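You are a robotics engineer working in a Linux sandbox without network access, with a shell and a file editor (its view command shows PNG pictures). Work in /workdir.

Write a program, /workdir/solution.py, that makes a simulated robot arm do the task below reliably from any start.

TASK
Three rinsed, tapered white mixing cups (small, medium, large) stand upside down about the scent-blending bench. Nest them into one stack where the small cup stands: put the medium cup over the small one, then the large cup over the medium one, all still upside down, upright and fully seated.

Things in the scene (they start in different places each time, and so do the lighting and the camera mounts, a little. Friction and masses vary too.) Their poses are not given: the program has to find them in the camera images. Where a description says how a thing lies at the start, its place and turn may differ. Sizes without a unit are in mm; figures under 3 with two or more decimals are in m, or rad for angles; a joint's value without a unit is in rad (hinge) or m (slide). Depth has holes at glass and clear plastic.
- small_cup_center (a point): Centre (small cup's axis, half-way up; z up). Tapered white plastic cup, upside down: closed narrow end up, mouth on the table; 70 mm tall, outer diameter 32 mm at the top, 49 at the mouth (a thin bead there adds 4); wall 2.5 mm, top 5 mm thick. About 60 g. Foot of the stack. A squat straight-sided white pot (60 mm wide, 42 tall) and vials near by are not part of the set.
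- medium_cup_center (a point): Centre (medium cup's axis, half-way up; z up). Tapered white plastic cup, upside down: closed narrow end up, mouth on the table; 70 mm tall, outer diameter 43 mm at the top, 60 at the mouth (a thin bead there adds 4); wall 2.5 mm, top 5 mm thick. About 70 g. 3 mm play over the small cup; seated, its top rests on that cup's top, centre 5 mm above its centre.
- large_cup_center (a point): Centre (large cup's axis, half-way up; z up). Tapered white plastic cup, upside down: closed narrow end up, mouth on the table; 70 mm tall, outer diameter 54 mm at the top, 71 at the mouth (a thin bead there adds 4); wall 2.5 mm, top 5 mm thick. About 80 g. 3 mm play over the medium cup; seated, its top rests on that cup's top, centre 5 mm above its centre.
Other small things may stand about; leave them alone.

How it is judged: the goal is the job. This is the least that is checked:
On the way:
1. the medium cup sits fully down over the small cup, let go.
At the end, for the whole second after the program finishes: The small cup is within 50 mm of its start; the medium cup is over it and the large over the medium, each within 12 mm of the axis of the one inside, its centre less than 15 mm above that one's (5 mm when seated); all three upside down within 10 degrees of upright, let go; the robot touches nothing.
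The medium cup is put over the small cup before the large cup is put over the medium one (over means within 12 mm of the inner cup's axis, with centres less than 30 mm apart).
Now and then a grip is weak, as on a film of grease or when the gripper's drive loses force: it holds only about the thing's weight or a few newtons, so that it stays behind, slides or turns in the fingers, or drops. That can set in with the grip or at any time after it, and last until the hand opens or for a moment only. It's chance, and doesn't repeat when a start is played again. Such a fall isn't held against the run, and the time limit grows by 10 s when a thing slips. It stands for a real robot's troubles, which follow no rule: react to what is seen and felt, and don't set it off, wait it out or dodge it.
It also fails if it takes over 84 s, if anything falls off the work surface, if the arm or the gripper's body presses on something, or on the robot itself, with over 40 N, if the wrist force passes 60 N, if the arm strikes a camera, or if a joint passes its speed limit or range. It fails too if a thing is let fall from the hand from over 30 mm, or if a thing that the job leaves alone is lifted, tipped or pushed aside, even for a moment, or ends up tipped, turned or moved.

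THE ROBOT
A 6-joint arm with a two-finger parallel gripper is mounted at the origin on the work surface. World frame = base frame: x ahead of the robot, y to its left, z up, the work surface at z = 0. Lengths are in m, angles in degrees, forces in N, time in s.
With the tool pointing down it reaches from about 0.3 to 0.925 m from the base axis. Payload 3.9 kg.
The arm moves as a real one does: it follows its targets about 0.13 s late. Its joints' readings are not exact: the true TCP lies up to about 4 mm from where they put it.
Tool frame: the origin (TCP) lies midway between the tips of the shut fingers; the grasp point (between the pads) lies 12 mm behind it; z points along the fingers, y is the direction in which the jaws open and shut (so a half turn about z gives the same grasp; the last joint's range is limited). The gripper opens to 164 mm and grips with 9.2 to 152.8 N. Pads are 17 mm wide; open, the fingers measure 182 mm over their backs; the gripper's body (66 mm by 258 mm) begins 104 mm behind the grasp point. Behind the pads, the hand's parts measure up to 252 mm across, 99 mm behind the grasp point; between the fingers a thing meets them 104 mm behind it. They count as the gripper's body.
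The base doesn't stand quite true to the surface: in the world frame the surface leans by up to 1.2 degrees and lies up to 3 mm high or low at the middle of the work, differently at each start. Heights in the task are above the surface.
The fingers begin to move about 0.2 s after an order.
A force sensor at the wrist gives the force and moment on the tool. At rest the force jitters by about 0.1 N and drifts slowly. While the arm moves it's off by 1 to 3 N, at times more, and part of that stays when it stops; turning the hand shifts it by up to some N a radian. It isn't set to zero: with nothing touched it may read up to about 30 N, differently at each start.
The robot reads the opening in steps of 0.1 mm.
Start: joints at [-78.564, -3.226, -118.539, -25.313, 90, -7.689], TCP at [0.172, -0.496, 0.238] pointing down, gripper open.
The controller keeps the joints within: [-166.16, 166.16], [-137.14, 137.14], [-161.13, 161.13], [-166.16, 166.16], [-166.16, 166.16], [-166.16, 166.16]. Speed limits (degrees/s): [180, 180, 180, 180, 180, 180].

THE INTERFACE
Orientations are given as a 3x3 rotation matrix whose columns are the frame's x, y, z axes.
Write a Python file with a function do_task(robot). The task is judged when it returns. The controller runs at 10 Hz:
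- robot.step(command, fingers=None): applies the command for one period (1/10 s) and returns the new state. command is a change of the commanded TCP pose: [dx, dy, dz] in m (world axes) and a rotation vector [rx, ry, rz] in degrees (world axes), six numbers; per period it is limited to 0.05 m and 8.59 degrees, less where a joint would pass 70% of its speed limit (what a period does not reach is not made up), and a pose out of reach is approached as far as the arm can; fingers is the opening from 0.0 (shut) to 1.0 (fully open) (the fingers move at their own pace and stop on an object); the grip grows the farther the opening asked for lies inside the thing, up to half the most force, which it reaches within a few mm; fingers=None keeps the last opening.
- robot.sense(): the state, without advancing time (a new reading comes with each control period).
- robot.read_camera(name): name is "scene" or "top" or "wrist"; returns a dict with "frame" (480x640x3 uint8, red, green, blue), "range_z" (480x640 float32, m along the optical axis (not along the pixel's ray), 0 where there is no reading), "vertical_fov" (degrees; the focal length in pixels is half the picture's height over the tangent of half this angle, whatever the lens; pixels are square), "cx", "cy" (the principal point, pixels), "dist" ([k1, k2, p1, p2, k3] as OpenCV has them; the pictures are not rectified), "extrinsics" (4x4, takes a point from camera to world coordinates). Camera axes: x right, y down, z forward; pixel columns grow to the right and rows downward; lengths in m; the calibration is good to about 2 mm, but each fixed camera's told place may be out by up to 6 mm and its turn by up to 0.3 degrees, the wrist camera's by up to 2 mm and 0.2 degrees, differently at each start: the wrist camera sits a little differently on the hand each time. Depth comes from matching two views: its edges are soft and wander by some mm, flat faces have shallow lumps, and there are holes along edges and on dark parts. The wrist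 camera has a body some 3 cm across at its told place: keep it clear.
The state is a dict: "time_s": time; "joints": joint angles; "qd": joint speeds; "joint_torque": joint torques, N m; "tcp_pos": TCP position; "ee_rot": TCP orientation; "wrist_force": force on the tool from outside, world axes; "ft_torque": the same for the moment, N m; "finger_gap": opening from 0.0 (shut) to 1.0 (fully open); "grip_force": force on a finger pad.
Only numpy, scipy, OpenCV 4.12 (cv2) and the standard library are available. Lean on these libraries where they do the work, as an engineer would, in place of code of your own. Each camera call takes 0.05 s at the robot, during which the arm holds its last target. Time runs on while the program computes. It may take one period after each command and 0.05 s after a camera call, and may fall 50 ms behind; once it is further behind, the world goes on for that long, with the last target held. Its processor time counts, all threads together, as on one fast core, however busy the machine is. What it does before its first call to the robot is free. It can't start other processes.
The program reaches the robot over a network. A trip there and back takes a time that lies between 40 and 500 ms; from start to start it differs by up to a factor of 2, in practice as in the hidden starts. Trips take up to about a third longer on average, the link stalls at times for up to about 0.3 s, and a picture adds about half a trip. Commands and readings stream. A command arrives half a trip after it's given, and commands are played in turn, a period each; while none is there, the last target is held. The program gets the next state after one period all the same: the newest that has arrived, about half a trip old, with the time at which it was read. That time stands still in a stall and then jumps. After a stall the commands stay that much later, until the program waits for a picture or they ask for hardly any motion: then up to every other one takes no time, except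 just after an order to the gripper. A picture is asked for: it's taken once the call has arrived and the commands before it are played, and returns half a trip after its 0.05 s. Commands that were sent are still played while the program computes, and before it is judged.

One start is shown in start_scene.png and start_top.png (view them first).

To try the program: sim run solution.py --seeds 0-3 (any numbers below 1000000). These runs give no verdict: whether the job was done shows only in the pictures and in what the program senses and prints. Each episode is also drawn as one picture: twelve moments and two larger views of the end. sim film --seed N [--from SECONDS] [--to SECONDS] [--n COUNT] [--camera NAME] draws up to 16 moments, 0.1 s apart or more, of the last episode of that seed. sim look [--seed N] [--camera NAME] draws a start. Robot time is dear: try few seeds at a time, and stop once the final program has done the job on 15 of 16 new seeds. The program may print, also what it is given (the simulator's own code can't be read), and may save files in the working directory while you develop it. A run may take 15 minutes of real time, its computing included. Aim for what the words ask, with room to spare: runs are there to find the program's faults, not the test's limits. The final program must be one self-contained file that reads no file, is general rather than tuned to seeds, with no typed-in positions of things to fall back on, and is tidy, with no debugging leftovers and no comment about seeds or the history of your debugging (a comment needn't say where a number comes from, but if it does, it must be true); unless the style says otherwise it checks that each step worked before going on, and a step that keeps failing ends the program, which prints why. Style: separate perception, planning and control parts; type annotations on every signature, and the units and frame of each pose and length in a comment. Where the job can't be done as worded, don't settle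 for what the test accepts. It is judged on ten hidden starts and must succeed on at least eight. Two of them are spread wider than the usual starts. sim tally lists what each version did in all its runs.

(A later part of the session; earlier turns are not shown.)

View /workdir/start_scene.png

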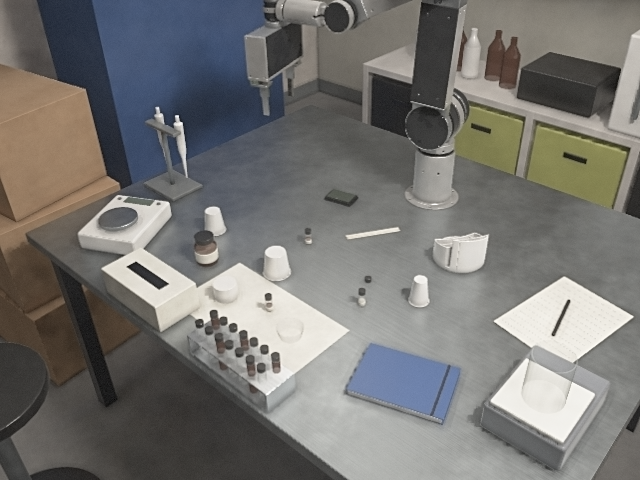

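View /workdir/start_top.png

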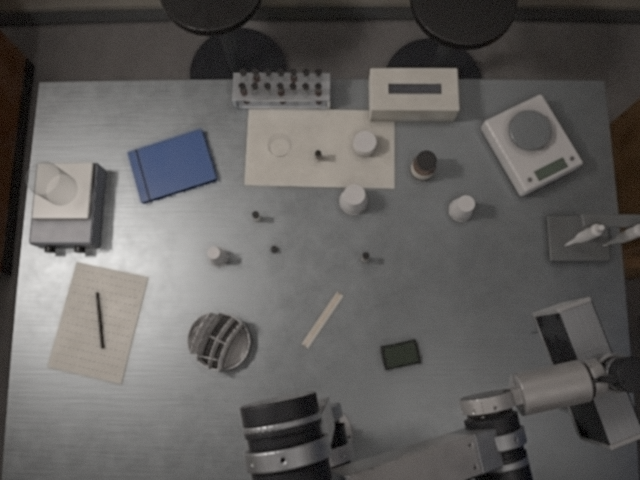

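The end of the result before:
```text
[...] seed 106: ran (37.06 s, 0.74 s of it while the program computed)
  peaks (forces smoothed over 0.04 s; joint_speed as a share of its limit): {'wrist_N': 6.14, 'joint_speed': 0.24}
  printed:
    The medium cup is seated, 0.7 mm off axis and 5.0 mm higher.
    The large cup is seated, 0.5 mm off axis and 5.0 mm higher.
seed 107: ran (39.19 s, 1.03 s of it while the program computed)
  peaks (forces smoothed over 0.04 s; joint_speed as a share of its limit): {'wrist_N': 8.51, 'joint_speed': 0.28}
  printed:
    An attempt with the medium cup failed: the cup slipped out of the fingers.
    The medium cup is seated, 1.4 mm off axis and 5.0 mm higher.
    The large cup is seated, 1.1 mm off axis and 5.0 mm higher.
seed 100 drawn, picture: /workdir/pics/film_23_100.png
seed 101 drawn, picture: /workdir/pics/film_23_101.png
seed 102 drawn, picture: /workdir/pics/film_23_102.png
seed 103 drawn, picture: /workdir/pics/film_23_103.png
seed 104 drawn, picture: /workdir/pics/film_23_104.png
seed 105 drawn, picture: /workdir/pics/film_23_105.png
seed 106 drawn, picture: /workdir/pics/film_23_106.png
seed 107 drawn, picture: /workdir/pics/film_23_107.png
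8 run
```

```bash
cd /workdir; sim run solution.py --seeds 108-115; python3 - <<'E'
import cv2,glob,numpy as np
for k,n in((100,'a'),(108,'b')):
    T=[]
    for s in range(k,k+8):
        im=cv2.imread(glob.glob(f'pics/film_*_{s}.png')[0])
        T.append(cv2.resize(np.hstack([im[50:205,30:280],im[500:655,930:1180]]),None,fx=2,fy=2,interpolation=cv2.INTER_CUBIC))
    cv2.imwrite(n+'.png',np.vstack([np.hstack(T[i:i+2]) for i in range(0,8,2)]))
E
```

View /workdir/a.png

View /workdir/b.png

```text
seed 108: ran (37.41 s, 0.79 s of it while the program computed)
  peaks (forces smoothed over 0.04 s; joint_speed as a share of its limit): {'wrist_N': 7.32, 'joint_speed': 0.24}
  printed:
    The medium cup is seated, 0.4 mm off axis and 5.1 mm higher.
    The large cup is seated, 1.1 mm off axis and 5.0 mm higher.
seed 109: ran (46.28 s, 0.85 s of it while the program computed)
  peaks (forces smoothed over 0.04 s; joint_speed as a share of its limit): {'wrist_N': 7.15, 'joint_speed': 0.27}
  printed:
    The medium cup is seated, 0.5 mm off axis and 5.1 mm higher.
    The large cup is seated, 0.7 mm off axis and 5.1 mm higher.
seed 110: ran (35.27 s, 0.87 s of it while the program computed)
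  peaks (forces smoothed over 0.04 s; joint_speed as a share of its limit): {'wrist_N': 8.5, 'joint_speed': 0.24}
  printed:
    The medium cup is seated, 1.2 mm off axis and 5.0 mm higher.
    The large cup is seated, 0.1 mm off axis and 5.1 mm higher.
seed 111: ran (44.38 s, 1.03 s of it while the program computed)
  peaks (forces smoothed over 0.04 s; joint_speed as a share of its limit): {'wrist_N': 6.47, 'joint_speed': 0.24}
  printed:
    An attempt with the medium cup failed: the cup slipped out of the fingers.
    The medium cup is seated, 0.7 mm off axis and 5.1 mm higher.
    The large cup is seated, 1.0 mm off axis and 4.9 mm higher.
seed 112: ran (51.73 s, 0.72 s of it while the program computed)
  peaks (forces smoothed over 0.04 s; joint_speed as a share of its limit): {'wrist_N': 7.84, 'joint_speed': 0.29}
  printed:
    The medium cup is seated, 0.4 mm off axis and 5.1 mm higher.
    The large cup is seated, 0.9 mm off axis and 4.9 mm higher.
seed 113: ran (31.67 s, 0.78 s of it while the program computed)
  peaks (forces smoothed over 0.04 s; joint_speed as a share of its limit): {'wrist_N': 8.27, 'joint_speed': 0.3}
  printed:
    The medium cup is seated, 0.1 mm off axis and 4.9 mm higher.
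    The large cup is seated, 0.5 mm off axis and 5.0 mm higher.
seed 114: ran (34.71 s, 0.81 s of it while the program computed)
  peaks (forces smoothed over 0.04 s; joint_speed as a share of its limit): {'wrist_N': 6.17, 'joint_speed': 0.34}
  printed:
    The medium cup is seated, 1.4 mm off axis and 5.1 mm higher.
    The large cup is seated, 1.2 mm off axis and 4.9 mm higher.
seed 115: ran (32.71 s, 0.85 s of it while the program computed)
  peaks (forces smoothed over 0.04 s; joint_speed as a share of its limit): {'wrist_N': 6.7, 'joint_speed': 0.25}
  printed:
    The medium cup is seated, 1.3 mm off axis and 5.0 mm higher.
    The large cup is seated, 1.0 mm off axis and 5.1 mm higher.
seed 108 drawn, picture: /workdir/pics/film_31_108.png
seed 109 drawn, picture: /workdir/pics/film_31_109.png
seed 110 drawn, picture: /workdir/pics/film_31_110.png
seed 111 drawn, picture: /workdir/pics/film_31_111.png
seed 112 drawn, picture: /workdir/pics/film_31_112.png
seed 113 drawn, picture: /workdir/pics/film_31_113.png
seed 114 drawn, picture: /workdir/pics/film_31_114.png
seed 115 drawn, picture: /workdir/pics/film_31_115.png
8 run
```

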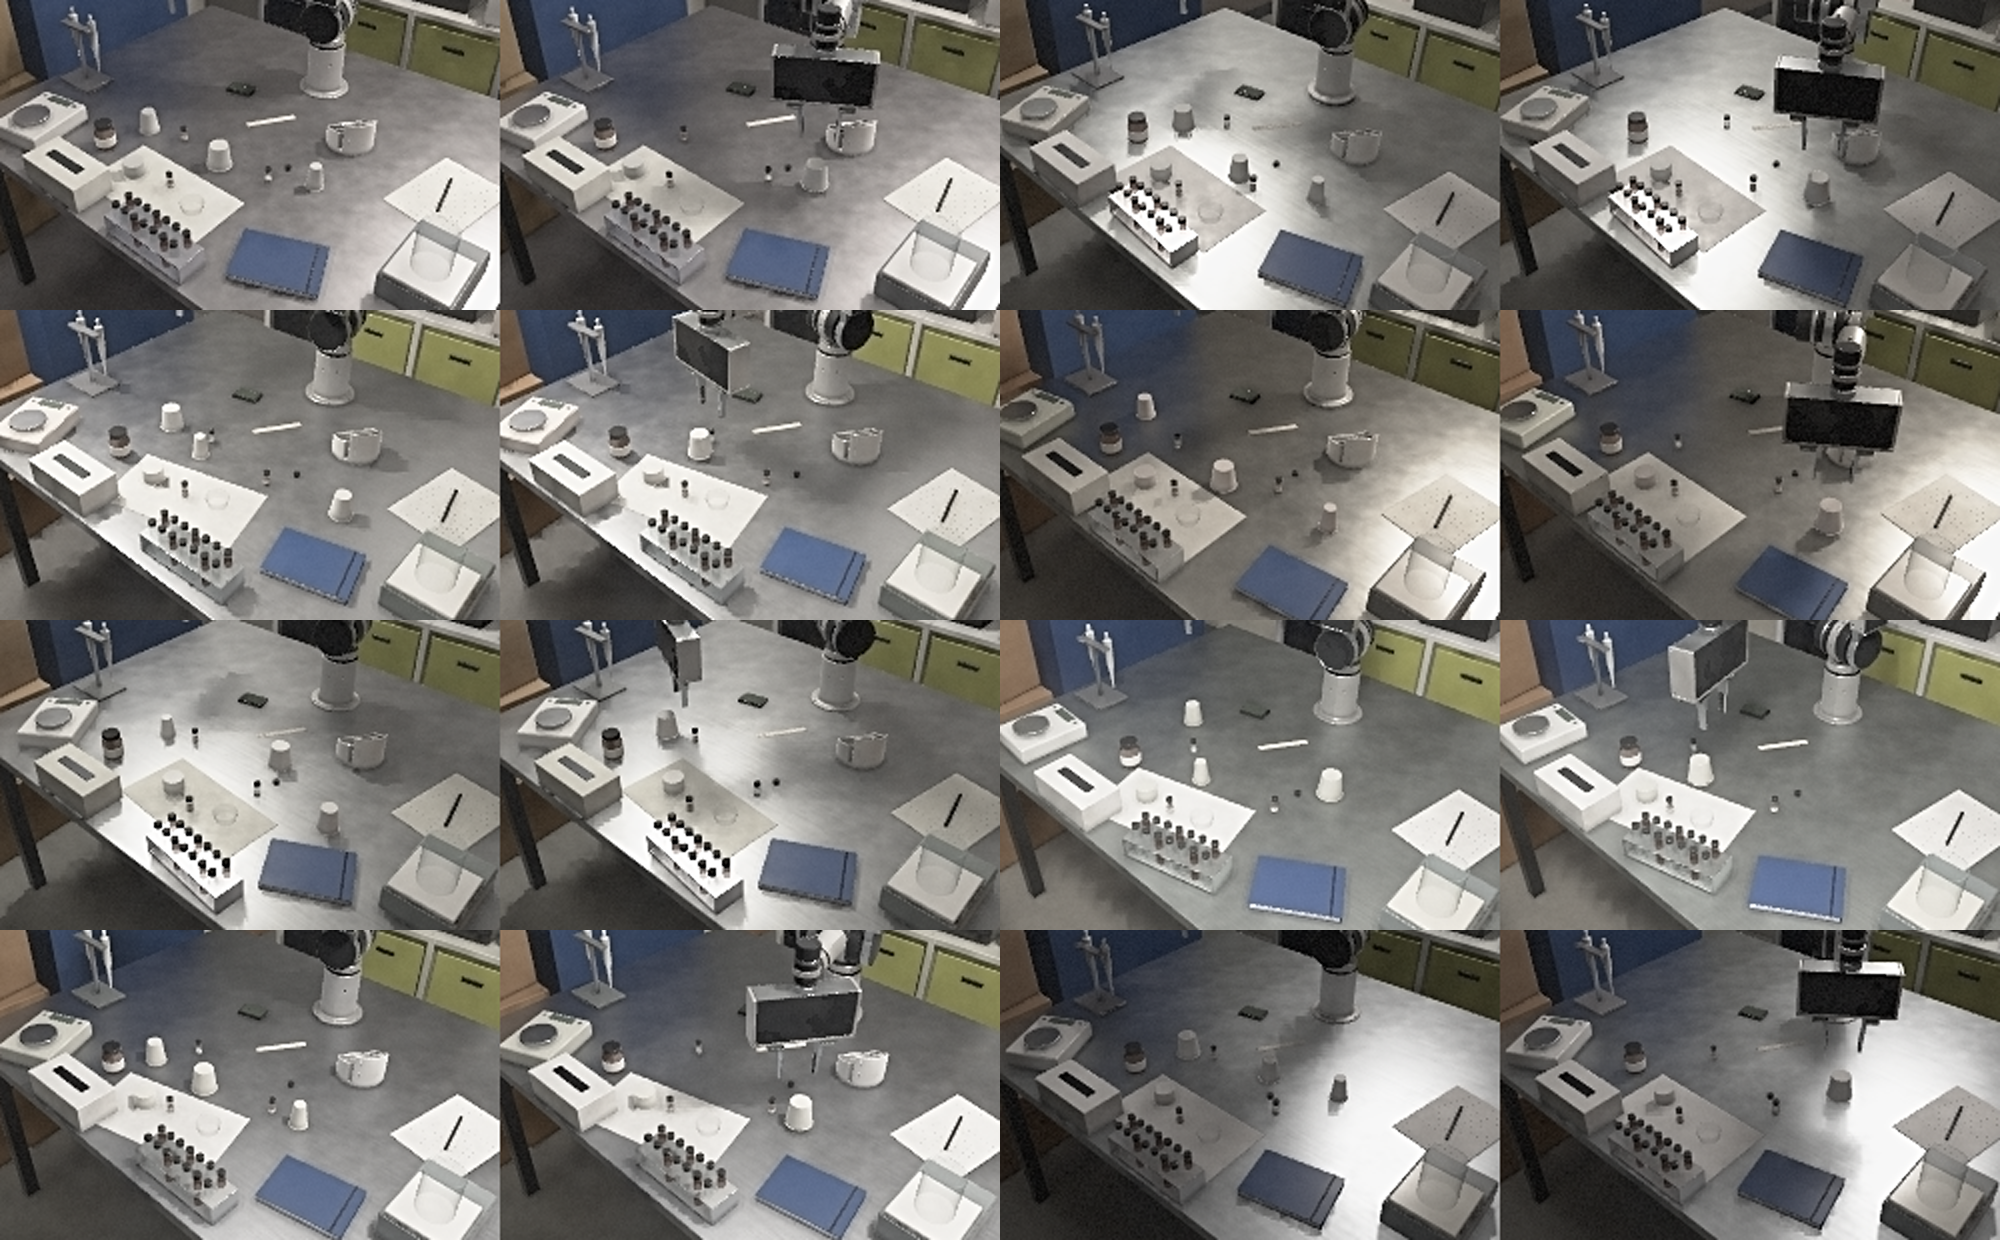

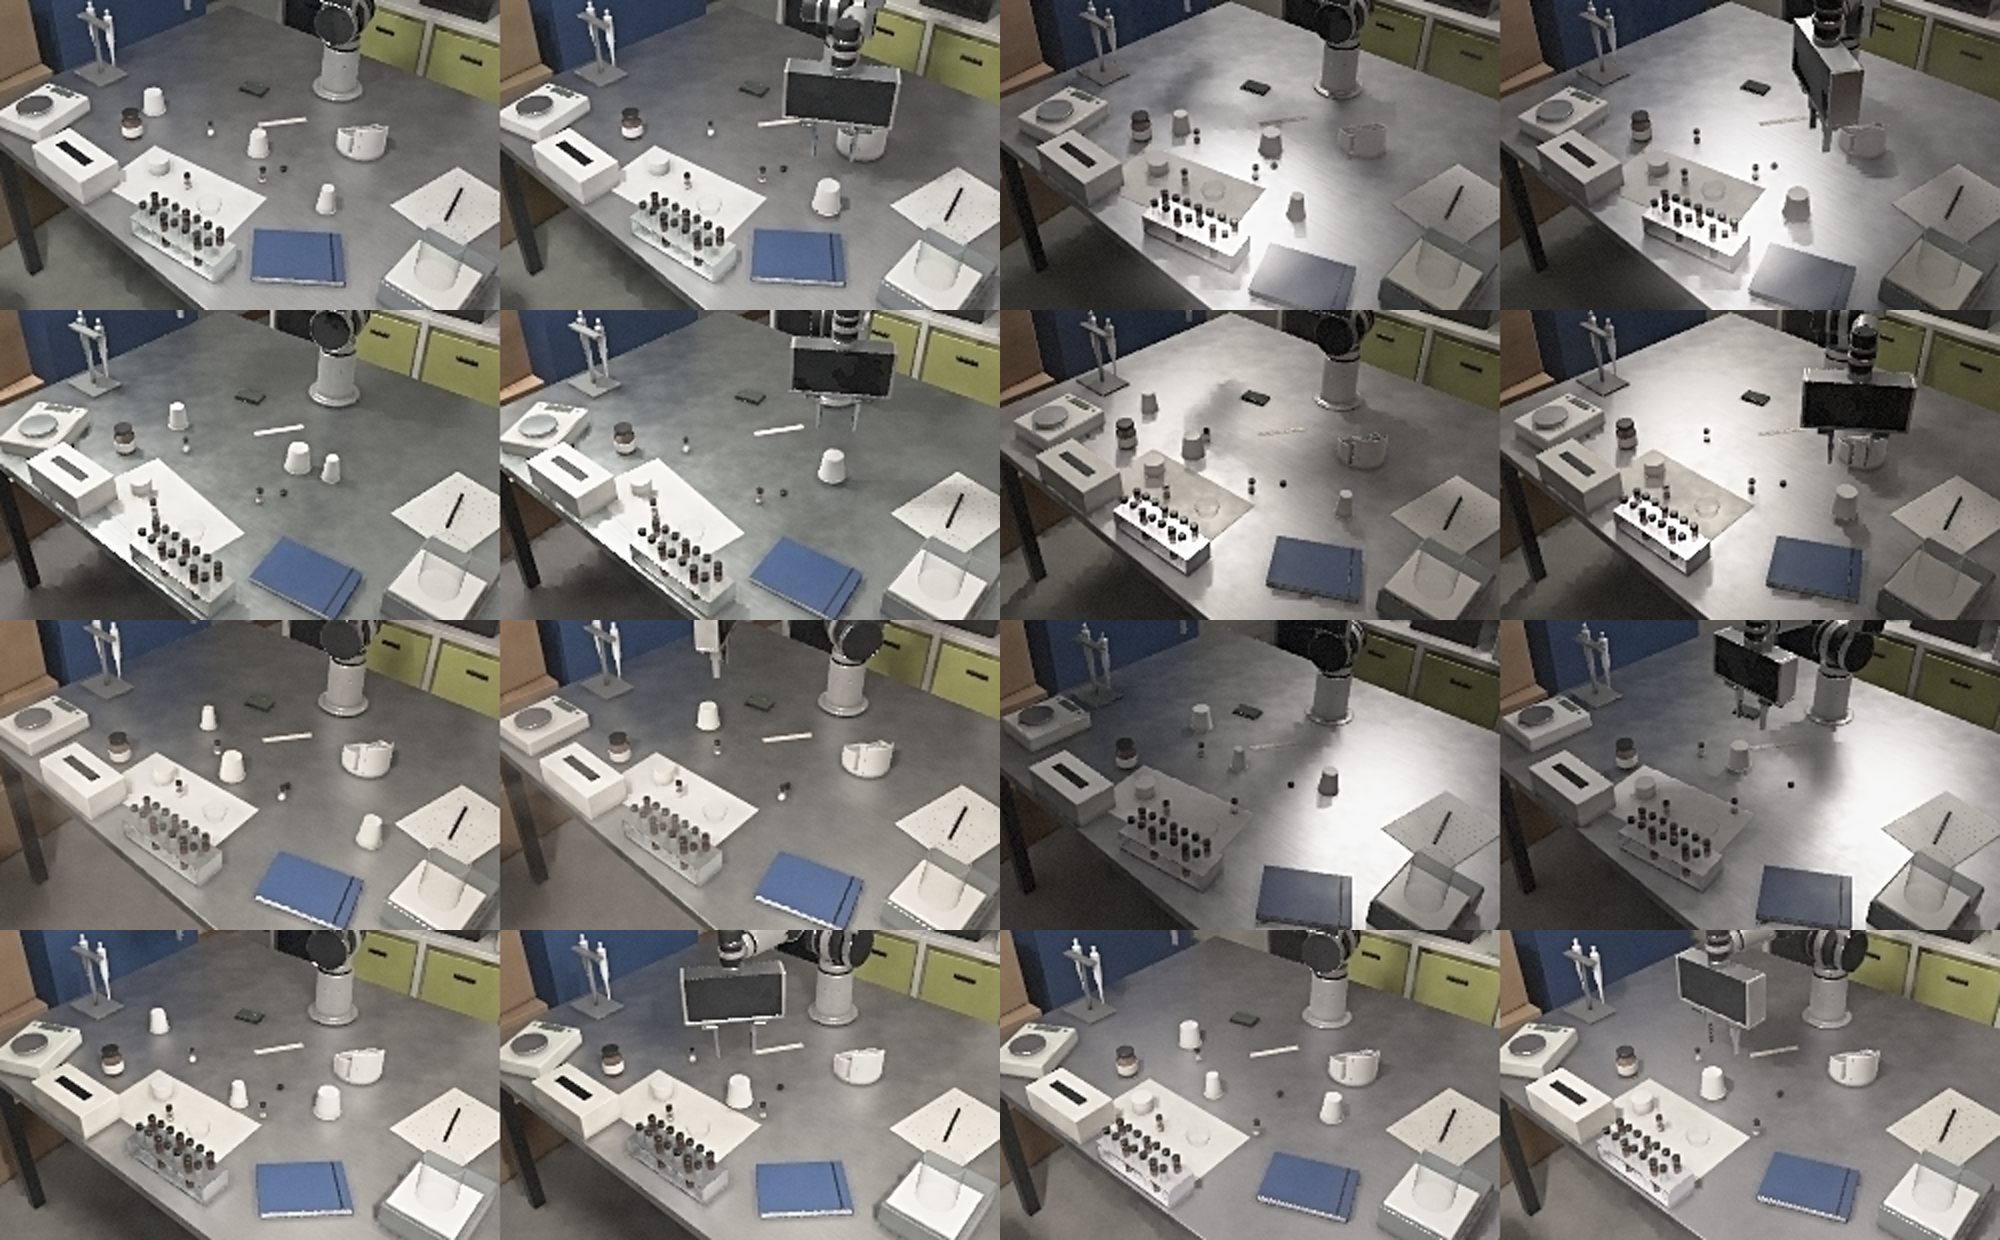

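View /workdir/pics/film_31_112.png

```bash
cd /workdir; sim tally | tail -30; python3 - <<'E'
import pickle,glob,numpy as np
for f in sorted(glob.glob('data/run*')):
    P,T=pickle.load(open(f,'rb'))
    c=P[0][3]['tcp_pos']+np.cumsum([t[1][:3] for t in T],0);m=np.array([t[0]['tcp_pos'] for t in T]);q=np.array([abs(t[0]['qd']).max() for t in T])
    k=(q<1)&(np.array([abs(t[1]).max() for t in T])<1e-6);print((np.median((m-c)[k],0)*1e3).round(1))
E
sed -n '/^def make_view/,/^def cup_surface/p;/^class Job/,$p' solution.py
```

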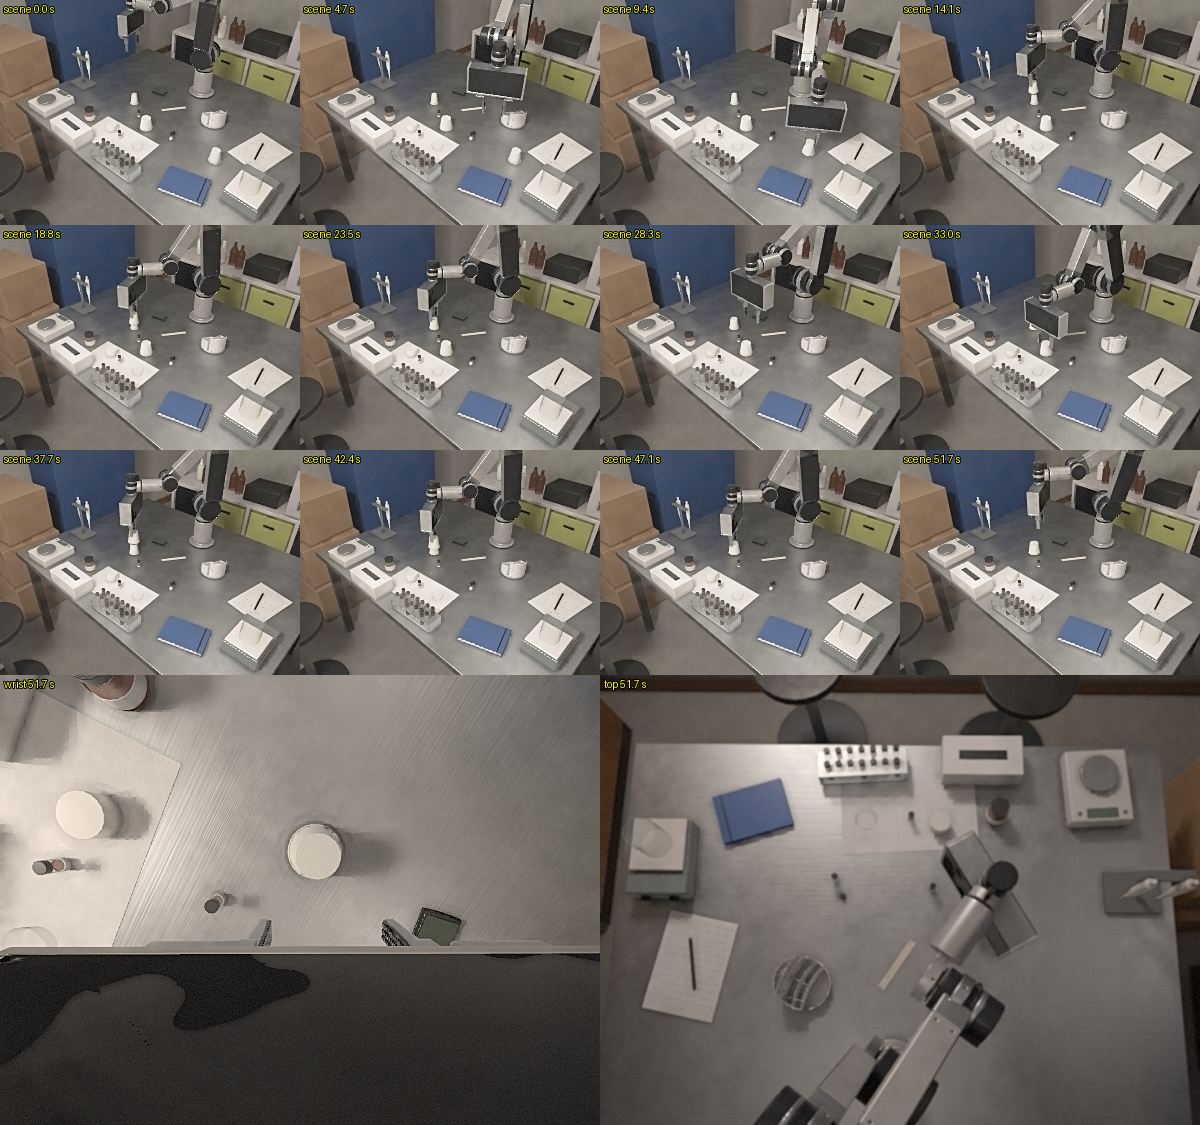

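```text
version 1, cap.py: 2 runs, on seeds 0-1; peak wrist force 0 N, highest fall 0 mm, largest shift of a thing to be left alone 0 mm
version 2, probe.py: 1 runs, on seeds 0; peak wrist force 11 N, highest fall 0 mm, largest shift of a thing to be left alone 1 mm
version 3, dev.py: 3 runs, on seeds 0-2; peak wrist force 8 N, highest fall 0 mm, largest shift of a thing to be left alone 0 mm
version 4, dev.py: 6 runs, on seeds 3-8; peak wrist force 8 N, highest fall 10 mm, largest shift of a thing to be left alone 0 mm
version 5, inj.py: 1 runs, on seeds 3; peak wrist force 8 N, highest fall 56 mm, largest shift of a thing to be left alone 5 mm
version 6, inj.py: 1 runs, on seeds 4; peak wrist force 5 N, highest fall 61 mm, largest shift of a thing to be left alone 6 mm
version 7, inj.py: 1 runs, on seeds 9; peak wrist force 21 N, highest fall 28 mm, largest shift of a thing to be left alone 1 mm
version 8, solution.py as it stands: 16 runs, on seeds 100-115; peak wrist force 8 N, highest fall 1 mm, largest shift of a thing to be left alone 1 mm
[ 0.1 -0.4  0.5]
[ 0.2 -0.1  0.1]
[ 0.1 -0.4  0.5]
[ 0.1 -0.4  0.6]
[ 0.1 -0.4  0.5]
[ 0.1 -0.1  0.3]
[ 0.1 -0.4  0.5]
[ 0.  -0.1  0.3]
[ 0.1 -0.2  0.3]
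[ 0.1 -0.4  0.6]
[ 0.1 -0.1  0.3]
[ 0.1 -0.3  0.5]
def make_view(picture: dict[str, Any], state: dict[str, Any]) -> View:
    """Back-project a picture and blank out the robot, whose state is given."""
    depth = picture["range_z"]  # m, along the optical axis
    rows, columns = depth.shape
    focal = rows / 2 / np.tan(np.radians(picture["vertical_fov"]) / 2)  # pixels
    matrix = np.array([[focal, 0, picture["cx"]], [0, focal, picture["cy"]], [0, 0, 1]])
    x, y = cv2.initInverseRectificationMap(matrix, np.asarray(picture["dist"]), np.eye(3),
                                           np.eye(3), (columns, rows), cv2.CV_32FC1)
    to_world = np.asarray(picture["extrinsics"])
    rays = cv2.transform(np.dstack([x, y, np.ones_like(x)]), to_world[:3, :3])
    points = rays * depth[..., None] + to_world[:3, 3]
    seen = depth > 0
    bench = fit_bench(points[::6, ::6][seen[::6, ::6]])
    height = points[..., 2] - bench.z_at(points)

    tool = cv2.transform(points - state["tcp_pos"], state["ee_rot"].T)  # m, tool frame
    across, along, ahead = np.abs(tool[..., 0]), np.abs(tool[..., 1]), tool[..., 2]
    past_pad = along - state["finger_gap"] * MAX_GAP / 2  # m outwards from a pad's face
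    fingers = (across < 0.018) & (past_pad > -0.001) & (past_pad < 0.05) & (ahead < 0.004)
    body = (across < 0.1) & (along < 0.16) & (ahead < -0.08)
    robot = grown(seen & (fingers | body | (height > 0.3)), 6)
    off_bench = grown(seen & (height < -0.05), 8)
    return View(to_world[:3, 3], rays, points, np.where(seen & ~robot, height, 0.0),
                ~seen & ~grown(robot, 4) & ~off_bench, bench)


def find_blobs(view: View) -> list[Blob]:
    """Everything in a view that could be the top of a cup."""
    labels, _ = ndimage.label(view.height > 0.052)
    blobs = []
    for label, box in enumerate(ndimage.find_objects(labels), 1):
        mask = labels[box] == label
        if mask.sum() < 25:
            continue
        points, heights = view.points[box][mask], view.height[box][mask]
        top_height = np.percentile(heights, 85)  # m
        on_top = heights > top_height - 0.008
        centre = points[on_top].mean(axis=0)  # m, world
        radius = float(np.percentile(distance_xy(points, centre), 90))  # m
        if not (0.058 < top_height < 0.135 and 0.008 < radius < 0.048):
            continue
        ring = np.abs(distance_xy(view.points[::3, ::3], centre) - 0.06) < 0.01
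        if np.sum(view.height[::3, ::3][ring] > 0.025) < 0.35 * ring.sum():  # it stands free
            blobs.append(Blob(centre, radius, float(top_height)))
    return blobs


def cup_surface_distance(points: Array, top: Array, up: Array, radius: float) -> Array:
class Job:
    """Sequences the work and remembers what has been seen."""

    def __init__(self, robot: Any) -> None:
        self.arm = Arm(robot)
        self.home = self.arm.pose             # clear of the fixed cameras' view of the bench
        self.cups: dict[str, Cup] = {}        # the latest measurement of each standing cup
        self.expected: dict[str, Array] = {}  # m, world: where each cup was last seen or felt
        self.cup_sites: list[Array] = []      # m, world: every place where a cup has stood
        self.leads: list[Blob] = []           # possible cups that have not had a close look yet
        self.clutter = np.empty((0, 3))       # rows of x, y (m, world) and height (m)
        self.bench = Plane(0.0, 0.0, 0.0)

    def run(self) -> None:
        """Build the stack."""
        self.survey()
        stack = self.locate("small")
        for name in ("medium", "large"):
            stack = self.nest(name, stack)

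    def survey(self) -> None:
        """Map the bench and list possible cups with the fixed cameras."""
        top, scene = self.arm.view("top"), self.arm.view("scene")
        self.bench = top.bench
        self.clutter = np.vstack([solid_points(top), unseen_points(top)])
        leads = find_blobs(top)
        leads += [blob for blob in find_blobs(scene)
                  if all(distance_xy(blob.top, lead.top) > 0.05 for lead in leads)]
        self.leads = [lead for lead in leads
                      if REACH[0] - 0.03 < np.hypot(*lead.top[:2]) < REACH[1]]

    def height_map(self, without: Array | None = None) -> HeightMap:
        """The clutter and the cups, less the cup at a place (m, world) if one is given."""
        sites = self.cup_sites + ([] if without is None else [without])
        keep = np.ones(len(self.clutter), bool)
        for site in sites:
            keep &= distance_xy(self.clutter, site) > 0.048
        cups = [cup for cup in self.cups.values()
                if without is None or distance_xy(cup.top, without) > 0.03]
        return HeightMap(self.clutter[keep], cups)

    def travel(self, goal: Pose) -> None:
        """Take the empty hand to a pose."""
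        path = plan_transit(self.height_map(), self.bench, self.arm.pose, goal)
        self.arm.command(self.arm.pose, TRAVEL_GAP)
        self.arm.follow(path, TRANSIT_SPEED)

    def remember(self, cup: Cup) -> None:
        """Record a standing cup."""
        self.cups[cup.name] = cup
        self.expected[cup.name] = cup.top
        self.cup_sites.append(cup.top)
        self.leads = [lead for lead in self.leads if distance_xy(lead.top, cup.top) > 0.04]

    def look(self, name: str, place: Array, height: float) -> Cup | None:
        """Look for a cup around a place (m, world) with the TCP at a height (m)."""
        yaw = choose_yaw(self.height_map(without=place), place)
        self.travel(look_pose(self.height_map(), self.bench, place, yaw, height))
        view = self.arm.view("wrist")
        solids = solid_points(view)
        self.clutter = np.vstack([self.clutter, solids[distance_xy(solids, place) < 0.11][::5]])
        cups = {cup.name: cup for cup in find_cups(view, place, reach=height)
                if is_plausible(cup, self.expected.get("small"))}
        for cup in cups.values():
            self.remember(cup)
        return cups.get(name)

    def places_to_look(self, name: str) -> Iterator[tuple[Array, float]]:
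        """Places (m, world) and viewing heights (m) for finding a cup, the likeliest first."""
        if name in self.expected:
            yield self.expected[name], LOOK_HEIGHT
            yield self.expected[name], SEARCH_HEIGHT
            self.travel(self.home)
            self.survey()
        for _ in range(4):
            self.leads.sort(key=lambda lead: abs(lead.radius - TOP_RADIUS[name])
                            + max(abs(lead.height - CUP_HEIGHT) - 0.005, 0))
            if self.leads:
                yield self.leads.pop(0).top, LOOK_HEIGHT

    def locate(self, name: str) -> Cup:
        """Find a cup and measure it from close by, leaving the hand turned for grasping it."""
        for place, height in self.places_to_look(name):
            cup = self.look(name, place, height)
            if cup is not None and (height > LOOK_HEIGHT or distance_xy(cup.top, place) > 0.03):
                cup = self.look(name, cup.top, LOOK_HEIGHT)
            if cup is not None:
                return cup
        raise GiveUp(f"the {name} cup is not standing anywhere in sight")

    def nest(self, name: str, base: Cup) -> Cup:
        """Put a cup over the base cup, trying until it is seen seated; returns it as seen then."""
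        cup = self.locate(name)
        base_in_doubt = False
        for _ in range(ATTEMPTS):
            try:
                self.pick(cup)
                self.carry(cup, base)
                base = self.seat(name, base, base_in_doubt)
                problem = "it is not seated"
            except StepFailed as failure:
                problem = str(failure)
            self.let_go(cup)
            cup = self.locate(name)
            if is_seated(cup, base):
                print(f"The {name} cup is seated, {1000 * distance_xy(cup.top, base.top):.1f} mm "
                      f"off axis and {1000 * (cup.top[2] - base.top[2]):.1f} mm higher.")
                return cup
            print(f"An attempt with the {name} cup failed: {problem}.")
            base_in_doubt = base_in_doubt or distance_xy(cup.top, base.top) < 0.12
        raise GiveUp(f"the {name} cup was not seated in {ATTEMPTS} attempts")

    def pick(self, cup: Cup) -> None:
        """Grip a cup and check the grip's width and force."""
        grasp = grasp_pose(cup, self.arm.pose.yaw)
        width = cup.width_at(GRIP_DEPTH)  # m
        self.arm.command(self.arm.pose, width + 2 * FINGER_ROOM)
        self.arm.follow(grasp.raised(GRIP_DEPTH + 0.02).row(), CARRY_SPEED)
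        if not self.arm.descend(grasp, APPROACH_SPEED, BLOCKED_FORCE):
            raise StepFailed("the fingers met something on the way down")
        self.arm.set_fingers(width - SQUEEZE)
        if abs(self.arm.gap - width) > 0.005 or self.arm.grip < FIRM_GRIP:
            raise StepFailed(f"poor grip ({self.arm.grip:.1f} N at {1000 * self.arm.gap:.1f} mm)")

    def carry(self, cup: Cup, base: Cup) -> None:
        """Bring the gripped cup above the base cup; if it starts to slip, set it down."""
        arm = self.arm
        del self.cups[cup.name]
        clutter = self.height_map()
        room = clutter.room_above(0.0)  # m
        others = self.height_map(without=base.top)
        path = plan_carry(others, arm.pose, cup, base, choose_yaw(others, base.top))

        def must_stop() -> bool:
            if arm.grip < EMPTY_GRIP:
                return True
            self.expected[cup.name] = np.array(arm.state["tcp_pos"])
            bare_bench = room[clutter.cells(arm.pose.position)] > cup.rim_radius + SIDE_MARGIN
            return bool(arm.grip < FIRM_GRIP and bare_bench)

        if arm.follow(path[0], APPROACH_SPEED, must_stop):
            if arm.follow(path, CARRY_SPEED, must_stop):
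                return
        held = self.held_cup(cup.name)
        if room[clutter.cells(held.top)] > held.rim_radius:
            on_bench = np.r_[held.top[:2], held.bench.z_at(held.top) + CUP_HEIGHT]  # m, world
            self.lower(held, on_bench, held.bench.normal)
            raise StepFailed("the grip weakened, so the cup was set down")
        nearest = np.argmin(distance_xy(path, arm.pose.position))
        arm.follow(path[nearest:], CARRY_SPEED)

    def require_grip(self) -> None:
        """Fail the step if the fingers feel nothing between them."""
        if self.arm.grip < EMPTY_GRIP:
            raise StepFailed("the cup slipped out of the fingers")

    def held_cup(self, name: str) -> Cup:
        """Measure how the cup sits in the fingers; if that is unclear, take it to be as gripped."""
        view = self.arm.view("wrist")
        self.require_grip()
        hand = self.arm.pose
        as_gripped = Cup(name, hand.raised(GRIP_DEPTH).position, hand.up, view.bench)
        cup = fit_cup(view, as_gripped.top)
        return cup if cup is not None and cup.name == name else as_gripped

    def recheck(self, base: Cup) -> Cup:
        """Measure the base cup again, drawing the held cup out of the line of sight."""
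        hover = self.arm.pose
        aside = hover.position - 0.07 * hover.rotation.as_matrix()[:, 0]  # m, world
        self.arm.follow(hover._replace(position=aside).raised(0.02).row(), CARRY_SPEED)
        for cup in find_cups(self.arm.view("wrist"), base.top, reach=0.06):
            if cup.name == base.name:
                self.remember(cup)
        self.arm.follow(hover.row(), CARRY_SPEED)
        return self.cups[base.name]

    def seat(self, name: str, base: Cup, base_in_doubt: bool) -> Cup:
        """Lower the held cup over the base cup; returns the base cup as last measured."""
        hover = self.arm.pose
        for look_again in (base_in_doubt, True, True):
            if look_again:
                base = self.recheck(base)
            if self.lower(self.held_cup(name), base.top + NEST_RISE * base.up, base.bench.normal):
                return base
            print(f"The {name} cup met something on the way down.")
            self.arm.follow(hover.row(), APPROACH_SPEED)
        raise GiveUp(f"the {name} cup does not go down over the {base.name} one")

    def lower(self, held: Cup, top: Array, up: Array) -> bool:
        """Land the held cup along up (world) with its top at top (m, world); False if blocked."""
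        arm = self.arm
        goal = delivery_pose(arm.pose, held, top, up)

        def above_goal(distance: float) -> Pose:
            """The goal, raised by a distance (m)."""
            return goal._replace(position=goal.position + distance * up)

        self.expected[held.name] = top
        drop = max(held.top[2] - top[2], 0.002)  # m
        arm.follow(above_goal(drop).row(), APPROACH_SPEED)
        for distance, speed in ((0.05, APPROACH_SPEED), (0.002, LANDING_SPEED)):  # m, m/s
            self.require_grip()
            if drop > distance and not arm.descend(above_goal(distance), speed, BLOCKED_FORCE):
                self.require_grip()
                # A cup that has slid down in the fingers lands a little early.
                return bool(arm.pose.position[2] - goal.position[2] < 0.015)
        arm.descend(above_goal(-0.002), TOUCH_SPEED, TOUCH_FORCE)
        return True

    def let_go(self, cup: Cup) -> None:
        """Open the fingers and draw them up off the cup."""
        self.arm.set_fingers(cup.width_at(GRIP_DEPTH) + 2 * FINGER_ROOM)
        self.arm.follow(self.arm.pose.raised(GRIP_DEPTH + 0.025).row(), CARRY_SPEED)


def do_task(robot: Any) -> None:
    """Entry point: nest the cups, or say why that could not be done."""
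    try:
        Job(robot).run()
    except (GiveUp, StepFailed) as reason:
        print(f"Stopped: {reason}.")
```

```bash
cd /workdir; python3 - <<'E'
import pickle,numpy as np,solution as S
from scipy import ndimage
for f in('data/run_1799216467429.pkl','data/run_1799216558958.pkl'):
    P,_=pickle.load(open(f,'rb'));print(f)
    for _,n,c,s in P:
        if n!='wrist':continue
        v=S.make_view(c,s);L,k=ndimage.label(v.height>.035);V=[]
        for i in range(1,k+1):
            m=L==i
            if 120<m.sum()<900 and v.height[m].max()<.06:V.append((v.points[m&(v.height>np.percentile(v.height[m],80)-.002)].mean(0)[:2]*1e3).round().tolist())
        print('%.1f'%s['time_s'],[(k.name,(k.top*1e3).round(1).tolist()) for k in S.find_cups(v,s['tcp_pos'],.2) if k.height<.083],'vials',V)
E
mkdir -p dev && mv cap.py probe.py v*.py t1.py t2.py tr.py ed*.py inj*.py rec_tail.py dev.py paths.py a.png b.png h.png m.png data dev/; ls
```

```text
data/run_1799216467429.pkl
2.6 [('small', [545.8, -266.7, 70.2])] vials []
4.6 [('medium', [577.0, 132.7, 72.9])] vials [[721.0, -11.0], [603.0, 205.0]]
9.6 [('medium', [603.7, -99.4, 72.6])] vials [[670.0, -283.0], [719.0, -14.0]]
11.9 [('small', [546.4, -269.5, 70.1]), ('medium', [603.8, -98.2, 72.2])] vials [[719.0, -13.0], [660.0, -283.0], [602.0, 204.0]]
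16.8 [] vials [[717.0, -14.0]]
23.2 [('medium', [545.9, -266.0, 75.2])] vials [[639.0, -292.0], [713.0, -18.0]]
25.8 [('large', [427.8, 372.1, 71.3])] vials [[604.0, 209.0]]
34.2 [('large', [574.7, -368.7, 70.5]), ('medium', [544.5, -261.2, 75.3])] vials []
36.7 [('large', [574.4, -367.5, 70.5]), ('medium', [544.4, -261.6, 75.4])] vials [[640.0, -323.0]]
38.4 [('medium', [543.4, -262.5, 75.5]), ('large', [574.4, -367.7, 70.5])] vials [[823.0, -172.0]]
43.6 [('medium', [547.4, -262.7, 75.5])] vials [[635.0, -299.0], [718.0, -13.0], [499.0, -149.0]]
44.8 [] vials [[717.0, -14.0]]
51.1 [('large', [548.0, -262.0, 80.3])] vials [[715.0, -17.0]]
data/run_1799216558958.pkl
2.9 [('small', [605.2, -281.6, 73.4])] vials [[679.0, -324.0], [712.0, -1.0]]
5.0 [('medium', [441.2, -37.9, 73.6])] vials [[605.0, 231.0], [527.0, -162.0]]
10.8 [('medium', [604.2, -283.7, 78.7])] vials [[714.0, 3.0]]
13.2 [('medium', [604.8, -283.3, 78.6])] vials [[688.0, -315.0], [714.0, 4.0]]
15.5 [('large', [630.7, 250.0, 71.4])] vials [[718.0, 10.0], [606.0, 115.0]]
19.4 [('large', [634.9, 238.0, 71.4])] vials []
21.6 [('large', [635.2, 238.7, 71.4])] vials [[668.0, 574.0], [853.0, 93.0], [720.0, 9.0], [606.0, 115.0]]
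29.3 [('medium', [608.1, -284.0, 78.7])] vials [[714.0, 4.0]]
31.8 [('medium', [608.6, -283.2, 78.4])] vials [[684.0, -322.0], [526.0, -166.0]]
33.3 [('medium', [608.0, -282.2, 78.5])] vials [[714.0, 5.0], [600.0, 110.0], [526.0, -166.0]]
38.0 [] vials [[524.0, -164.0]]
39.8 [('medium', [608.7, -283.7, 78.4])] vials [[678.0, -326.0], [712.0, 2.0]]
42.7 [] vials []
dev
pics
solution.py
start_scene.png
start_top.png
```

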